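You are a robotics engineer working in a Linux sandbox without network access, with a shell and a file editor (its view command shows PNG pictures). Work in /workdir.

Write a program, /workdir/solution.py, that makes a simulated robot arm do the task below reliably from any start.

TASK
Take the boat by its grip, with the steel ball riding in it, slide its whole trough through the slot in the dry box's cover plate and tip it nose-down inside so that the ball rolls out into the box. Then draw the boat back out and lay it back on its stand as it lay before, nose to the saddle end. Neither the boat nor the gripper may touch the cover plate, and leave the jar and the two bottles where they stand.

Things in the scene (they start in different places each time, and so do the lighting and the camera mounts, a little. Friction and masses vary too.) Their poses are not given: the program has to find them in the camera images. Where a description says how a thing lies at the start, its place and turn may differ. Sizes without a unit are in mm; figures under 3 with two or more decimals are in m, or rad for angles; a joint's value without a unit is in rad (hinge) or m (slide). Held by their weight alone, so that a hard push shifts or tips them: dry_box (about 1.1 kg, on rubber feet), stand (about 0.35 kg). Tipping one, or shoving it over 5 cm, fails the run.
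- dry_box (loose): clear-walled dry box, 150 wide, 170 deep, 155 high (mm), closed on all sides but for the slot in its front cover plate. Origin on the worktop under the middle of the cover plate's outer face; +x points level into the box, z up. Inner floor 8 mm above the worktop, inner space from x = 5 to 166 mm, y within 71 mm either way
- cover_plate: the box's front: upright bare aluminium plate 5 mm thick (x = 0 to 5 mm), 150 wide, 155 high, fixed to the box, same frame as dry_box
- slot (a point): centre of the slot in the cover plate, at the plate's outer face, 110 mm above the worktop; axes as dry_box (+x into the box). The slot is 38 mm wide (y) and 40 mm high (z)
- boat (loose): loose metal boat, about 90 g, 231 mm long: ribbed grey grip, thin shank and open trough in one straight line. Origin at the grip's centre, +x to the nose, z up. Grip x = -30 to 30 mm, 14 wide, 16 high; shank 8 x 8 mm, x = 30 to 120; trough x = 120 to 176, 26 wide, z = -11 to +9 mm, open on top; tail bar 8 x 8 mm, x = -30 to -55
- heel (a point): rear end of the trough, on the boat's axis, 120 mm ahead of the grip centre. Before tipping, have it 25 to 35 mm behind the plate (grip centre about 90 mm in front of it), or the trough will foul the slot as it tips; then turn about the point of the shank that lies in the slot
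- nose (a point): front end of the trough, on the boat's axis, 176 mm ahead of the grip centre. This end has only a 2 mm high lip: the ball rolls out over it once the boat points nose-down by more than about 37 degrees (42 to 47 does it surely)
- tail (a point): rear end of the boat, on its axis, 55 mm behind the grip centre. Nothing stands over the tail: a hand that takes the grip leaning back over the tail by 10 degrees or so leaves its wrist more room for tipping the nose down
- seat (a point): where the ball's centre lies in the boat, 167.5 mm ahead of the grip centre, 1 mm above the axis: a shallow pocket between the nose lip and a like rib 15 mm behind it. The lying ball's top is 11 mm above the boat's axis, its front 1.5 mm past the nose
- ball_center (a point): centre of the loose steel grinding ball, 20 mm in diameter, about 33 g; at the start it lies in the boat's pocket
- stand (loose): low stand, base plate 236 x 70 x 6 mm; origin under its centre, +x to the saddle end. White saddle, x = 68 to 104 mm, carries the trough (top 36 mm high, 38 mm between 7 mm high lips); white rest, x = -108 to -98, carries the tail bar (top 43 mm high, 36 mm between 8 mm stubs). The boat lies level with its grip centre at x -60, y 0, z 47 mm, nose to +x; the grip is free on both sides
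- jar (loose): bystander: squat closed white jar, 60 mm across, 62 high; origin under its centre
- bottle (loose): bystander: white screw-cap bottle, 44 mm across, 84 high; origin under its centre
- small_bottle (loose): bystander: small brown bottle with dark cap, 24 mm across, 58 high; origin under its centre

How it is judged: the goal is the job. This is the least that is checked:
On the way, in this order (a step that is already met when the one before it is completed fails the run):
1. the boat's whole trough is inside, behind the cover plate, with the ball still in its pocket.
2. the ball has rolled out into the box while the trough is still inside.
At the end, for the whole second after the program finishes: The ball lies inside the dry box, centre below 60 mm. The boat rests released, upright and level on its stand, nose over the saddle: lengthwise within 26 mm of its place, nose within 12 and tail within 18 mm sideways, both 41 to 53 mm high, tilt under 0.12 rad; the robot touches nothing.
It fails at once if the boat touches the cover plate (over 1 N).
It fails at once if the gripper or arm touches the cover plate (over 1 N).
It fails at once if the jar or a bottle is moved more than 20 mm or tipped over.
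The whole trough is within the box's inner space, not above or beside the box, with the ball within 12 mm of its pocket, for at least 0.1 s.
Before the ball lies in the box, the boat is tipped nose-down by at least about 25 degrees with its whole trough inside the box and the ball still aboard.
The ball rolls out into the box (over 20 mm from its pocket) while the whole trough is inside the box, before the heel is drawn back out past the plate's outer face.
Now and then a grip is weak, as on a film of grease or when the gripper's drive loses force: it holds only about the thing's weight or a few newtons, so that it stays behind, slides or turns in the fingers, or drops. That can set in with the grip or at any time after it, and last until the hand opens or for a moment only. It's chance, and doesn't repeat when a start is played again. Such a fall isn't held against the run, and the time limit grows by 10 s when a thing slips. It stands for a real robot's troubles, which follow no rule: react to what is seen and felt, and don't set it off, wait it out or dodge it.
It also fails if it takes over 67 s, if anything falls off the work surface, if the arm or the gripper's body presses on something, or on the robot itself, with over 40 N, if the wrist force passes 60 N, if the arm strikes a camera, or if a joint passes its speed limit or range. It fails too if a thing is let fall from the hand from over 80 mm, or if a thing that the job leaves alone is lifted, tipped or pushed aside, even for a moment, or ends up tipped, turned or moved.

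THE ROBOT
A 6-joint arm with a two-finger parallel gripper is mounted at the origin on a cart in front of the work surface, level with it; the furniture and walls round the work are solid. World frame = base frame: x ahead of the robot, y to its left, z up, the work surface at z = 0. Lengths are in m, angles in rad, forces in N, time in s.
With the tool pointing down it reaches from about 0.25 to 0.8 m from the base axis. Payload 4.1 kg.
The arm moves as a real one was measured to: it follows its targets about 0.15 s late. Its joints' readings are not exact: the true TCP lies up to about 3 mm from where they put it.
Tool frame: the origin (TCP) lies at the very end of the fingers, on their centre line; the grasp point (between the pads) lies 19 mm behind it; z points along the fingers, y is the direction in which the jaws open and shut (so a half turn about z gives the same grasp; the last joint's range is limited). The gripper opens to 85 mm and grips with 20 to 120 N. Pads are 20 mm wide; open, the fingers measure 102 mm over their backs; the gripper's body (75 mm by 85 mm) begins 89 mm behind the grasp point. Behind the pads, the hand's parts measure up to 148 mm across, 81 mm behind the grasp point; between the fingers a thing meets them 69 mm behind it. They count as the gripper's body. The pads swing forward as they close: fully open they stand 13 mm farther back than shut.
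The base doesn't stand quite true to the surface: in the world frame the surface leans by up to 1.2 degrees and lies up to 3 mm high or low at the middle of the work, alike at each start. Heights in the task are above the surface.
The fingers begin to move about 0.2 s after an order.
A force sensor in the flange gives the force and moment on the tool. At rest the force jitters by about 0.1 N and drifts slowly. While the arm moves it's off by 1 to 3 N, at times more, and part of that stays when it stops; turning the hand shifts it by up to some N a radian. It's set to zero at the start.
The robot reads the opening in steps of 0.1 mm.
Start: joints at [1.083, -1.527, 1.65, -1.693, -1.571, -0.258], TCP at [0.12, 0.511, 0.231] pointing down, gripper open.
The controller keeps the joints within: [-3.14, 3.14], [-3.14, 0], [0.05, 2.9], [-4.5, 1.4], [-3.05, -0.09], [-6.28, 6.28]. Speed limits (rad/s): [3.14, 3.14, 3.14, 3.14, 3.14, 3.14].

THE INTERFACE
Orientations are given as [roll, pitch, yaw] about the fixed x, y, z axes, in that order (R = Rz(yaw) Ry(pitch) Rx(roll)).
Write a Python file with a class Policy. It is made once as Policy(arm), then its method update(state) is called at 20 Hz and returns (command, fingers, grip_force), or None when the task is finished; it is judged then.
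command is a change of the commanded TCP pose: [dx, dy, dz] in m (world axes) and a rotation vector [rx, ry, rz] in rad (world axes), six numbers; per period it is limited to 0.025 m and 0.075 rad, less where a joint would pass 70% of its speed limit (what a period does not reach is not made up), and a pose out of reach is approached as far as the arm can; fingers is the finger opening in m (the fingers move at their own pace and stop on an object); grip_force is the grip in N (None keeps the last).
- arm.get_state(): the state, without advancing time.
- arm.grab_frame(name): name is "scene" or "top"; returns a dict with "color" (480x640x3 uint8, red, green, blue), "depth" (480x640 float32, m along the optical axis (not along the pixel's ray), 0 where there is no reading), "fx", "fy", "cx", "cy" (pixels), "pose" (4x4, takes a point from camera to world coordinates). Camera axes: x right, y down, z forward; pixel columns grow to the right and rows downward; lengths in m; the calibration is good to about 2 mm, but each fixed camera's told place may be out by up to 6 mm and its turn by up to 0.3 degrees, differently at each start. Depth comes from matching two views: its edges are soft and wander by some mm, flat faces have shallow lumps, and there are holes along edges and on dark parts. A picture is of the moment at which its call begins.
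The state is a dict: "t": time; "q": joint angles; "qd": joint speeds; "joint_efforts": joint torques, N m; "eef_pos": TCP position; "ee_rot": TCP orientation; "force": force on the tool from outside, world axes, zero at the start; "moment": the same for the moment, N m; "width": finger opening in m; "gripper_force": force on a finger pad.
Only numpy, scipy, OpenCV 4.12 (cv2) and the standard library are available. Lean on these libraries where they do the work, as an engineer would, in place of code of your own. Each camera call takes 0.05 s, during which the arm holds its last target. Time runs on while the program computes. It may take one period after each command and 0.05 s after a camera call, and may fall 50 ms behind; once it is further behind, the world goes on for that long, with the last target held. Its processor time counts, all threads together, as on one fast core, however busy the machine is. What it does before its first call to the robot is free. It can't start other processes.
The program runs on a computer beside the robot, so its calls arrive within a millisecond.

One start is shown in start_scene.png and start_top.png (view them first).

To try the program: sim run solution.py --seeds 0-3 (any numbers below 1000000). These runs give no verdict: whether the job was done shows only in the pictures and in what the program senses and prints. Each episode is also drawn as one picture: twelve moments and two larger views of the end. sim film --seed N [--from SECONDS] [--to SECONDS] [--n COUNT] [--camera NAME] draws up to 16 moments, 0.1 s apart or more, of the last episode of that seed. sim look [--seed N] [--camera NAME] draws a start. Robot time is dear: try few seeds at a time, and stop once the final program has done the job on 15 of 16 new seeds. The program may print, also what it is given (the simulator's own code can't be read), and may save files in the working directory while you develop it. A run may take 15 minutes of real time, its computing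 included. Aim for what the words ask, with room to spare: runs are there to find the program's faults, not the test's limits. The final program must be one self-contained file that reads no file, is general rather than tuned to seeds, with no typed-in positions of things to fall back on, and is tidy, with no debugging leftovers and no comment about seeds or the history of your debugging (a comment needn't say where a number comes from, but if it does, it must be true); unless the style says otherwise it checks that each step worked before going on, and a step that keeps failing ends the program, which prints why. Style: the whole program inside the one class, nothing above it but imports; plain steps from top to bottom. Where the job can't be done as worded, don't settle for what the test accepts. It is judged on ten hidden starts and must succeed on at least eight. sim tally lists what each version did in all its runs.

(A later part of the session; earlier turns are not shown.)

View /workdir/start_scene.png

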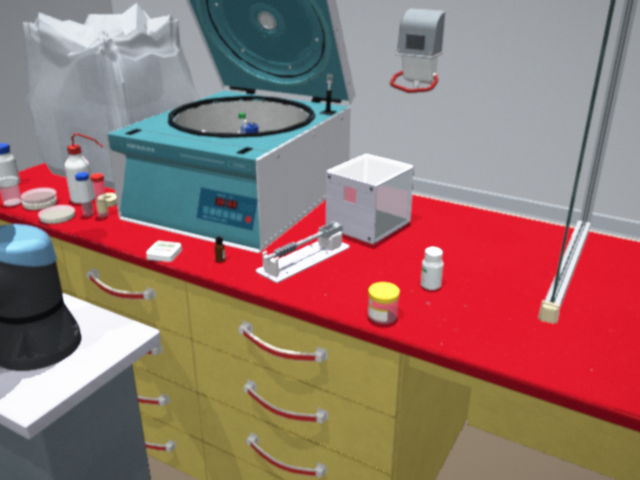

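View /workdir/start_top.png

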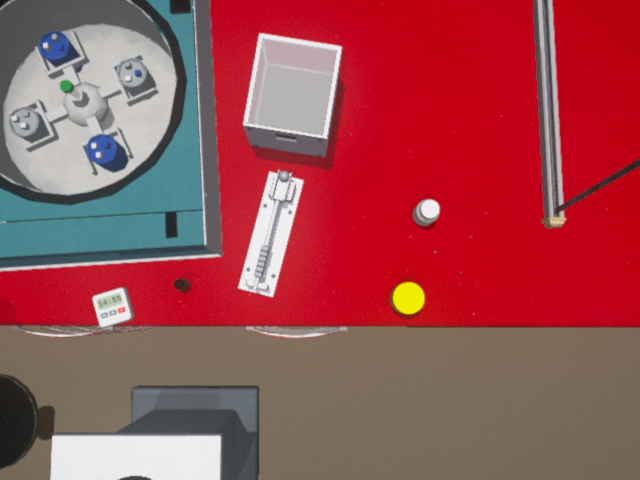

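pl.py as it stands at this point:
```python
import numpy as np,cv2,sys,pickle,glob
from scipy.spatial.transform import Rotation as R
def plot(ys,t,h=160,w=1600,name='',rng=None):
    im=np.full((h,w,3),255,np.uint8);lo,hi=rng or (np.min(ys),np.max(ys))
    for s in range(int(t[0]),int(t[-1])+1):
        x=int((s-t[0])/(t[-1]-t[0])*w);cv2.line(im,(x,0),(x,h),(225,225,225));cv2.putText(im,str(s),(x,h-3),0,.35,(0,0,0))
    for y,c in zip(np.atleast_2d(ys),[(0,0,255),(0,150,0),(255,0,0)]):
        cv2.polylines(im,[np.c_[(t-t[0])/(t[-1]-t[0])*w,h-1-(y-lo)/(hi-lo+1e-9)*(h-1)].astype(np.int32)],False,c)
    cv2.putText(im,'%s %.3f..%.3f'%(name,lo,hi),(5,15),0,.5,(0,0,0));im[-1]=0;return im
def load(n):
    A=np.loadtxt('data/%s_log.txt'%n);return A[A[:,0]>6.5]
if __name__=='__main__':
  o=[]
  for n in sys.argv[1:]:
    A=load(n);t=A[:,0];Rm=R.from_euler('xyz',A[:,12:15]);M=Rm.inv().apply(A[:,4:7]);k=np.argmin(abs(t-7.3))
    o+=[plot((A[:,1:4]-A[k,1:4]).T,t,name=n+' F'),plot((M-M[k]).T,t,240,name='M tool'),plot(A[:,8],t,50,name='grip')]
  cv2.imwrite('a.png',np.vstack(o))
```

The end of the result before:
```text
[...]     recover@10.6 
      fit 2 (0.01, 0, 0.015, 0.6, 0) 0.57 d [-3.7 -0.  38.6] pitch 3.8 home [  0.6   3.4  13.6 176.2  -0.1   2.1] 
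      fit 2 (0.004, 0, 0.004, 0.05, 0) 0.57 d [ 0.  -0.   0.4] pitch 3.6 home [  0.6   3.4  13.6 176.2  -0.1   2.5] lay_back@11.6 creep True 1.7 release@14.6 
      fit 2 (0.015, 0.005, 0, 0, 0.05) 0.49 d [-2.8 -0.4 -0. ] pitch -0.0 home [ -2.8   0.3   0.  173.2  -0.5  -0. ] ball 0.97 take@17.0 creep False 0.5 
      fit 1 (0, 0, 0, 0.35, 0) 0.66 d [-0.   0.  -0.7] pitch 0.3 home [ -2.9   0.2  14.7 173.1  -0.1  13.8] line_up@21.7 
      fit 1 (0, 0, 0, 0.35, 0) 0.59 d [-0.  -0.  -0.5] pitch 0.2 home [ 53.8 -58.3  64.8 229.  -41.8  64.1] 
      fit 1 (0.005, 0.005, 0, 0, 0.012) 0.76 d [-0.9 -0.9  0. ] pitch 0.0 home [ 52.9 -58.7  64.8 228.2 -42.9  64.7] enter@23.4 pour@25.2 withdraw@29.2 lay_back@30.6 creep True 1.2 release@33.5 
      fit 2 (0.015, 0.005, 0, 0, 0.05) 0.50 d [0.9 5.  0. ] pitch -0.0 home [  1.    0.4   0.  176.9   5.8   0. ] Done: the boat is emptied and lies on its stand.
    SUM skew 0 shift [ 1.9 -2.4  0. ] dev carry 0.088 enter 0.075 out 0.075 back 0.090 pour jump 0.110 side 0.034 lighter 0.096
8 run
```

```bash
cd /workdir; python3 pl.py r0.40594 r0.41108 r0.40442; python3 - <<'E'
from pl import *
np.set_printoptions(suppress=True,precision=3,linewidth=200)
for n,a,b in (('r0.40594',9.4,11),('r0.41108',9.6,11.8)):
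    A=load(n);t=A[:,0];M=R.from_euler('xyz',A[:,12:15]).inv().apply(A[:,4:7]);k=np.argmin(abs(t-9.1))
    B=np.c_[t,(A[:,11]-A[k,11])*1e3,A[:,3]-A[k,3],M-M[k],A[:,7]*1e3,A[:,8]]
    print(B[(t>a)&(t<b)])
E
```

View /workdir/a.png

```text
[[ 9.425 -0.53   0.025 -0.006  0.007  0.001 36.03   0.   ]
 [ 9.475 -0.54   0.015 -0.005  0.003 -0.007 36.03   0.   ]
 [ 9.525 -0.54  -0.109 -0.004  0.003  0.001 30.     0.   ]
 [ 9.575 -0.54  -0.117  0.002  0.012  0.002 22.53   0.   ]
 [ 9.625 -0.53  -0.022 -0.006 -0.002  0.003 15.07   0.   ]
 [ 9.675 -0.23   3.992  0.047  0.274 -0.036  9.69  80.878]
 [ 9.725 -0.2    3.175  0.019  0.331 -0.042  9.69  80.439]
 [ 9.775 -0.19   3.432  0.027  0.339 -0.033  9.69  80.435]
 [ 9.825 -0.2    3.164  0.019  0.33  -0.034  9.69  80.434]
 [ 9.875 -0.17   3.274 -0.021  0.375 -0.089  9.69  80.567]
 [ 9.925 -0.34  -0.53  -0.045 -0.021 -0.    13.23  15.818]
 [ 9.975 -0.45   0.007 -0.026  0.109 -0.014 13.76   5.507]
 [10.025 -0.45  -0.517 -0.039  0.048 -0.013 13.76   5.489]
 [10.075 -0.43  -0.649 -0.031  0.029 -0.01  13.76   5.477]
 [10.125 -0.44  -0.646 -0.034  0.025 -0.003 13.76   5.469]
 [10.175 -0.43  -0.519 -0.038 -0.003 -0.007 13.76   5.468]
 [10.225 -0.43  -0.639 -0.02  -0.05  -0.008 13.76   5.484]
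 [10.275 -0.44  -0.358 -0.006 -0.085 -0.    13.76   5.502]
 [10.325 -0.43  -0.419 -0.009 -0.092 -0.008 13.76   5.495]
 [10.375 -0.43  -0.453 -0.009 -0.106 -0.006 13.62   5.997]
 [10.425 -0.42  -0.563 -0.008 -0.105 -0.006 13.62   6.019]
 [10.475 -0.43  -0.422 -0.01  -0.114 -0.013 13.62   6.021]
 [10.525 -0.42  -0.707 -0.004 -0.098 -0.019 13.62   6.022]
 [10.575 -0.43  -0.515 -0.009 -0.111 -0.003 13.62   6.025]
 [10.625 -0.42  -0.55  -0.003 -0.109 -0.004 13.62   6.024]
 [10.675 -0.42  -0.637 -0.005 -0.115 -0.009 13.62   6.025]
 [10.725 -0.42  -0.536  0.001 -0.108 -0.011 13.62   6.026]
 [10.775 -0.41  -0.601  0.004 -0.105 -0.001 13.62   6.026]
 [10.825 -0.42  -0.847 -0.012 -0.114 -0.006 13.62   6.028]
 [10.875 -0.41  -0.566 -0.002 -0.116 -0.002 13.62   6.028]
 [10.925 -0.41  -0.423 -0.002 -0.11  -0.001 13.62   6.029]]
[[ 9.617 -0.35  -0.066 -0.005  0.015  0.003 15.07   0.   ]
 [ 9.667 -0.04   3.258  0.048  0.225 -0.017 10.09  80.472]
 [ 9.717 -0.02   3.063 -0.002  0.367 -0.002 10.09  80.487]
 [ 9.767 -0.02   3.388 -0.007  0.376 -0.005 10.09  80.486]
 [ 9.817 -0.02   3.111 -0.009  0.38  -0.003 10.09  80.485]
 [ 9.867 -0.03   3.285 -0.003  0.395  0.005 10.09  80.485]
 [ 9.917 -0.03   3.252 -0.009  0.391 -0.002 10.09  80.482]
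 [ 9.967 -0.01   2.418 -0.028  0.4   -0.001 10.09  80.419]
 [10.017  0.04  -0.511 -0.015 -0.012  0.004 10.09  80.172]
 [10.067  0.36  -1.468  0.    -0.191  0.002 10.09  80.195]
 [10.117  1.31  -2.62  -0.001 -0.346  0.008 10.09  80.061]
 [10.167  2.94  -2.44   0.001 -0.331 -0.    10.09  80.048]
 [10.217  5.09  -2.588  0.004 -0.329 -0.006 10.09  80.042]
 [10.267  7.47  -1.607 -0.002 -0.312 -0.001 10.09  80.034]
 [10.317  9.72  -2.703  0.006 -0.307 -0.001 10.09  80.026]
 [10.367 11.59  -2.204 -0.004 -0.301  0.002 10.09  80.02 ]
 [10.417 12.9   -2.42   0.014 -0.313  0.009 10.09  80.019]
 [10.467 13.64  -2.225  0.01  -0.313  0.003 10.09  80.024]
 [10.517 14.08  -1.954 -0.116 -0.149  0.05  10.09  79.536]
 [10.567 14.26  -4.796  0.015 -0.95   0.002  9.69  80.461]
 [10.617 14.35  -2.995 -0.02  -0.421 -0.006  9.69  80.84 ]
 [10.667 14.43  -2.686  0.001 -0.33   0.005  9.69  80.749]
 [10.717 14.43  -2.472  0.004 -0.324 -0.005  9.69  80.695]
 [10.767 14.42  -2.604 -0.002 -0.326 -0.006  9.69  80.684]
 [10.817 14.4   -2.812  0.007 -0.323  0.001  9.69  80.682]
 [10.867 14.35  -2.8   -0.    -0.328  0.006  9.69  80.682]
 [10.917 14.3   -2.597  0.008 -0.325 -0.003  9.69  80.683]
 [10.967 14.23  -2.629  0.006 -0.325  0.005  9.69  80.683]
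 [11.017 14.17  -2.553  0.001 -0.32   0.003  9.69  80.683]
 [11.067 14.13  -2.558  0.005 -0.312 -0.005  9.69  80.683]
 [11.117 14.1   -2.25   0.004 -0.324  0.002  9.69  80.684]
 [11.167 14.06  -2.402 -0.003 -0.318 -0.     9.69  80.683]
 [11.217 14.06  -2.28   0.012 -0.313  0.006  9.69  80.683]
 [11.267 14.06  -2.549 -0.001 -0.317  0.005  9.69  80.683]
 [11.317 14.05  -2.463  0.006 -0.322 -0.012  9.69  80.683]
 [11.367 14.05  -2.474  0.009 -0.32  -0.003  9.69  80.683]
 [11.417 14.06  -2.224 -0.    -0.319 -0.001  9.69  80.682]
 [11.467 14.07  -2.34   0.006 -0.322  0.002  9.69  80.682]
 [11.517 14.05  -2.564  0.005 -0.317  0.004  9.69  80.683]
 [11.567 14.05  -2.541 -0.006 -0.314 -0.005  9.69  80.682]]
```

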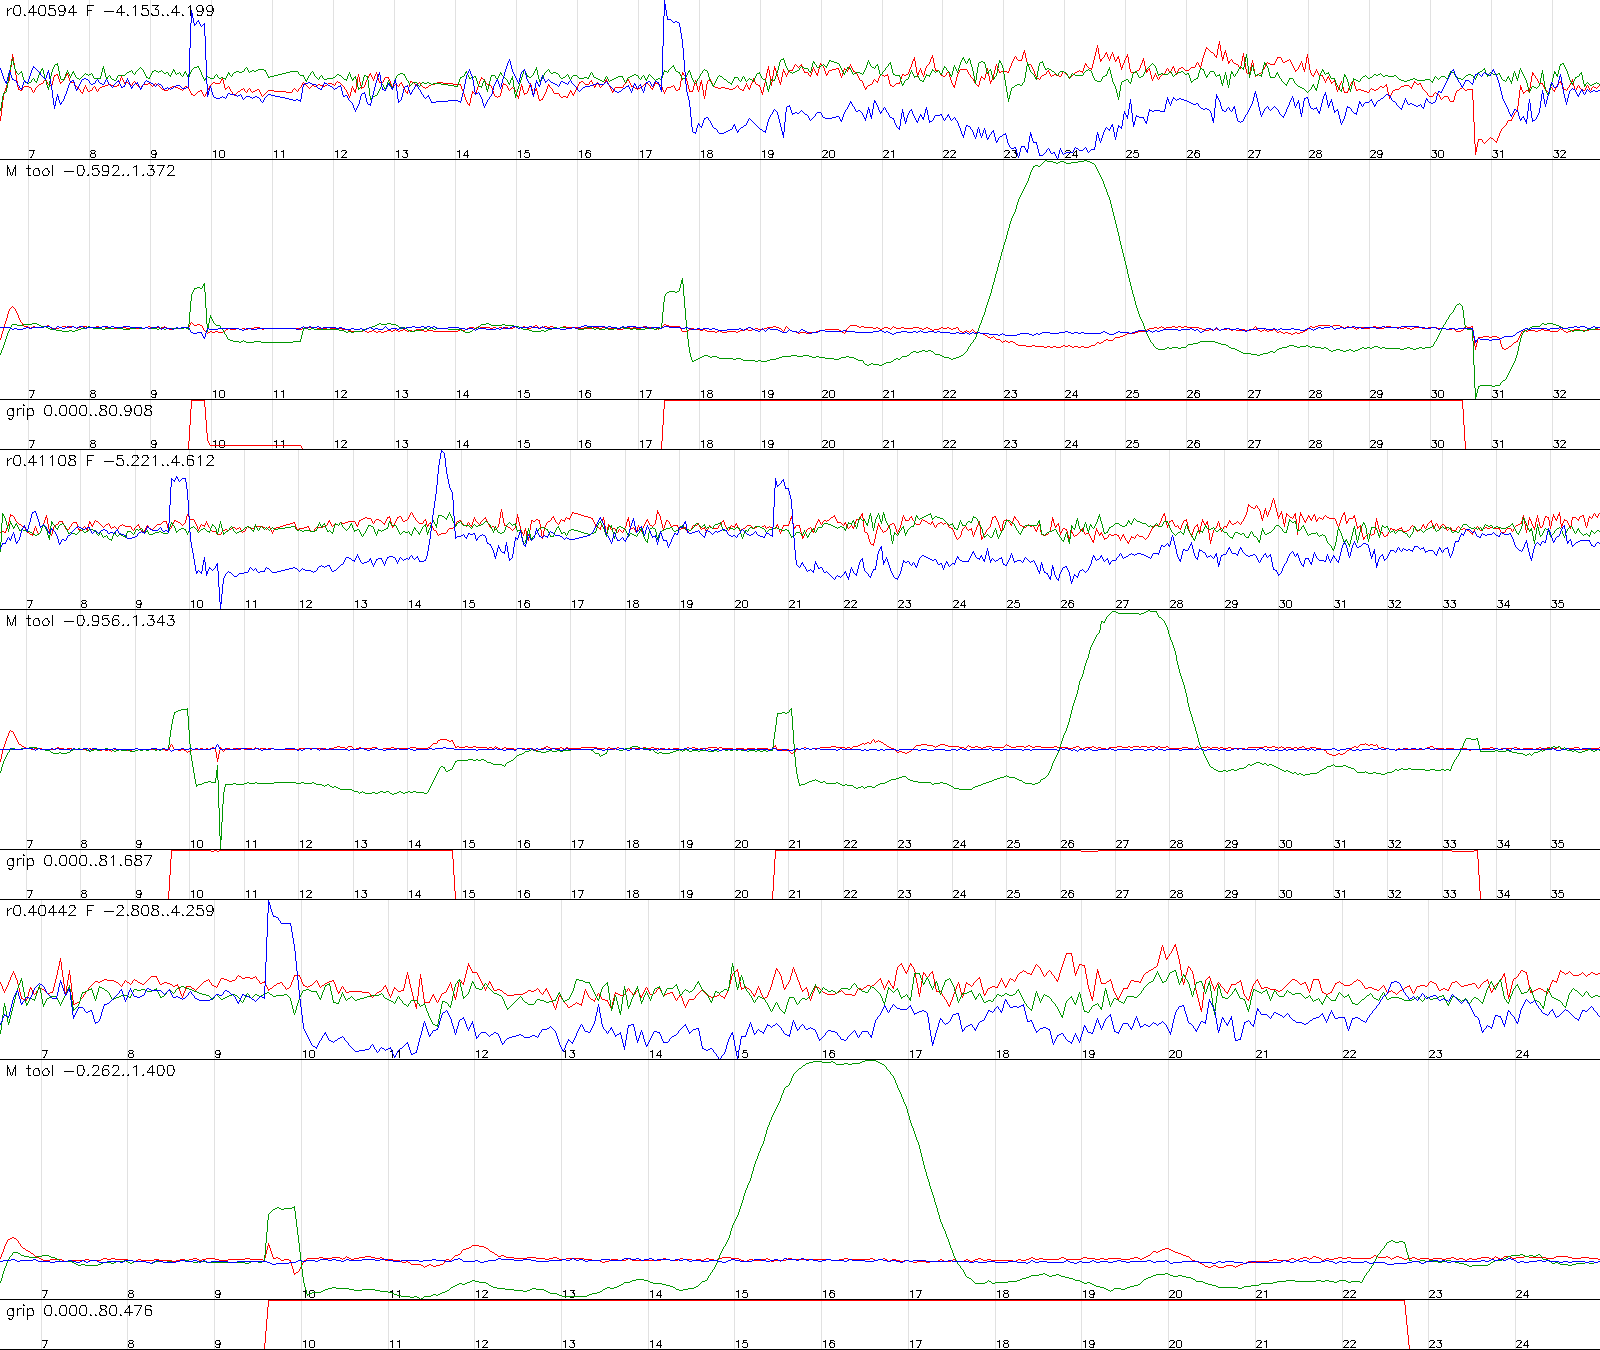

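```bash
cd /workdir; sim film --seed 23 --from 30.2 --to 31.7 --n 4 --camera top; sim film --seed 23 --from 30.2 --to 31.7 --n 4 --camera scene; ls -t pics | head -3;python3 - <<'E'
from pl import *
np.set_printoptions(suppress=True,precision=3,linewidth=200)
for n,a,b in (('r0.40594',30,31.7),):
    A=load(n);t=A[:,0];M=R.from_euler('xyz',A[:,12:15]).inv().apply(A[:,4:7]);k=np.argmin(abs(t-16.9))
    B=np.c_[t,(A[:,9:12]-A[k,9:12])*1e3,A[:,1:4]-A[k,1:4],M-M[k],A[:,7]*1e3,A[:,8]]
    print(B[(t>a)&(t<b)])
E
```

```text
picture: /workdir/pics/part_0_23.png
picture: /workdir/pics/part_1_23.png
part_1_23.png
part_0_23.png
film_40_27.png
[[30.033  0.65   2.26   1.19  -0.533 -0.323 -0.575  0.008 -0.139 -0.005  9.69  80.035]
 [30.083  0.66   2.24   1.    -0.313  0.023 -0.445  0.008 -0.095 -0.009  9.69  79.936]
 [30.133  0.68   2.24   0.81  -0.421 -0.175  0.095  0.002 -0.055 -0.018  9.69  79.929]
 [30.183  0.71   2.22   0.65  -0.673  0.022  0.034  0.004  0.005 -0.017  9.69  79.94 ]
 [30.233  0.72   2.21   0.48  -0.531 -0.006  0.402  0.     0.044 -0.015  9.69  79.959]
 [30.283  0.74   2.2    0.3   -0.512 -0.137  0.631 -0.006  0.085 -0.018  9.69  79.987]
 [30.333  0.77   2.18   0.15  -0.769  0.243  1.041 -0.007  0.127 -0.015  9.69  80.038]
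 [30.383  0.79   2.16   0.13  -0.797  0.217  1.229  0.003  0.149 -0.01   9.69  80.188]
 [30.433  0.8    2.16   0.21  -0.268 -0.068  0.813 -0.023  0.198 -0.024  9.69  80.238]
 [30.483  0.8    2.16   0.28  -0.165 -0.106  0.528 -0.022  0.217 -0.012  9.69  80.228]
 [30.533  0.8    2.14   0.34  -0.031 -0.15   0.28  -0.015  0.195 -0.014  9.69  80.226]
 [30.583  0.77   2.18   0.31  -0.193  0.014  0.639  0.014  0.007 -0.011 15.59   0.   ]
 [30.633  0.75   2.2    0.29  -0.146  0.131  0.654  0.007  0.006 -0.011 23.06   0.   ]
 [30.683  0.75   2.2    0.3   -0.156  0.055  0.443  0.014  0.006 -0.01  30.52   0.   ]
 [30.733  0.61   2.15   0.22  -3.557 -0.149  0.975 -0.172 -0.568 -0.125 35.76   0.   ]
 [30.783  0.59   2.2    0.18  -2.754  0.224  0.993 -0.073 -0.464 -0.096 36.03   0.   ]
 [30.833  0.59   2.22   0.18  -2.779  0.243  0.857 -0.071 -0.46  -0.104 36.03   0.   ]
 [30.883  0.59   2.23   0.17  -2.996  0.433  1.059 -0.069 -0.457 -0.105 36.03   0.   ]
 [30.933  0.59   2.22   0.17  -2.851 -0.007  0.949 -0.067 -0.458 -0.102 36.03   0.   ]
 [30.983  0.6    2.22   0.17  -2.654  0.198  0.918 -0.073 -0.459 -0.109 36.03   0.   ]
 [31.033  0.6    2.23   0.19  -2.796  0.137  1.239 -0.065 -0.465 -0.107 36.03   0.   ]
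 [31.083  0.59   2.22   0.18  -2.933  0.111  0.935 -0.063 -0.46  -0.105 36.03   0.   ]
 [31.133  0.59   2.22   0.2   -2.521  0.142  0.421 -0.086 -0.457 -0.105 36.03   0.   ]
 [31.183  0.55   2.25   0.28  -2.225 -0.167 -0.257 -0.16  -0.429 -0.086 36.03   0.   ]
 [31.233  0.52   2.24   0.72  -2.045 -0.263 -0.537 -0.171 -0.411 -0.08  36.03   0.   ]
 [31.283  0.51   2.26   1.76  -1.782 -0.005 -0.915 -0.155 -0.367 -0.077 36.03   0.   ]
 [31.333  0.51   2.26   3.65  -1.766 -0.381 -1.231 -0.143 -0.318 -0.08  36.03   0.   ]
 [31.383  0.48   2.26   6.56  -1.402  0.284 -0.885 -0.114 -0.268 -0.068 36.03   0.   ]
 [31.433  0.45   2.24  10.64  -1.253 -0.209 -0.932 -0.103 -0.193 -0.05  36.03   0.   ]
 [31.483  0.4    2.26  15.88   0.038  0.416 -1.446 -0.052 -0.079 -0.039 36.03   0.   ]
 [31.533  0.29   2.28  22.24  -0.379  0.101 -1.264 -0.004 -0.012 -0.019 36.03   0.   ]
 [31.583  0.05   2.32  29.53  -0.222 -0.246 -1.607 -0.027 -0.008 -0.013 36.03   0.   ]
 [31.633 -0.36   2.39  37.54  -0.274 -0.858 -0.359 -0.014  0.009 -0.026 36.03   0.   ]
 [31.683 -0.96   2.52  46.02   0.751 -0.529 -1.518 -0.019  0.024 -0.013 36.03   0.   ]]
```

View /workdir/pics/part_0_23.png

View /workdir/pics/part_1_23.png

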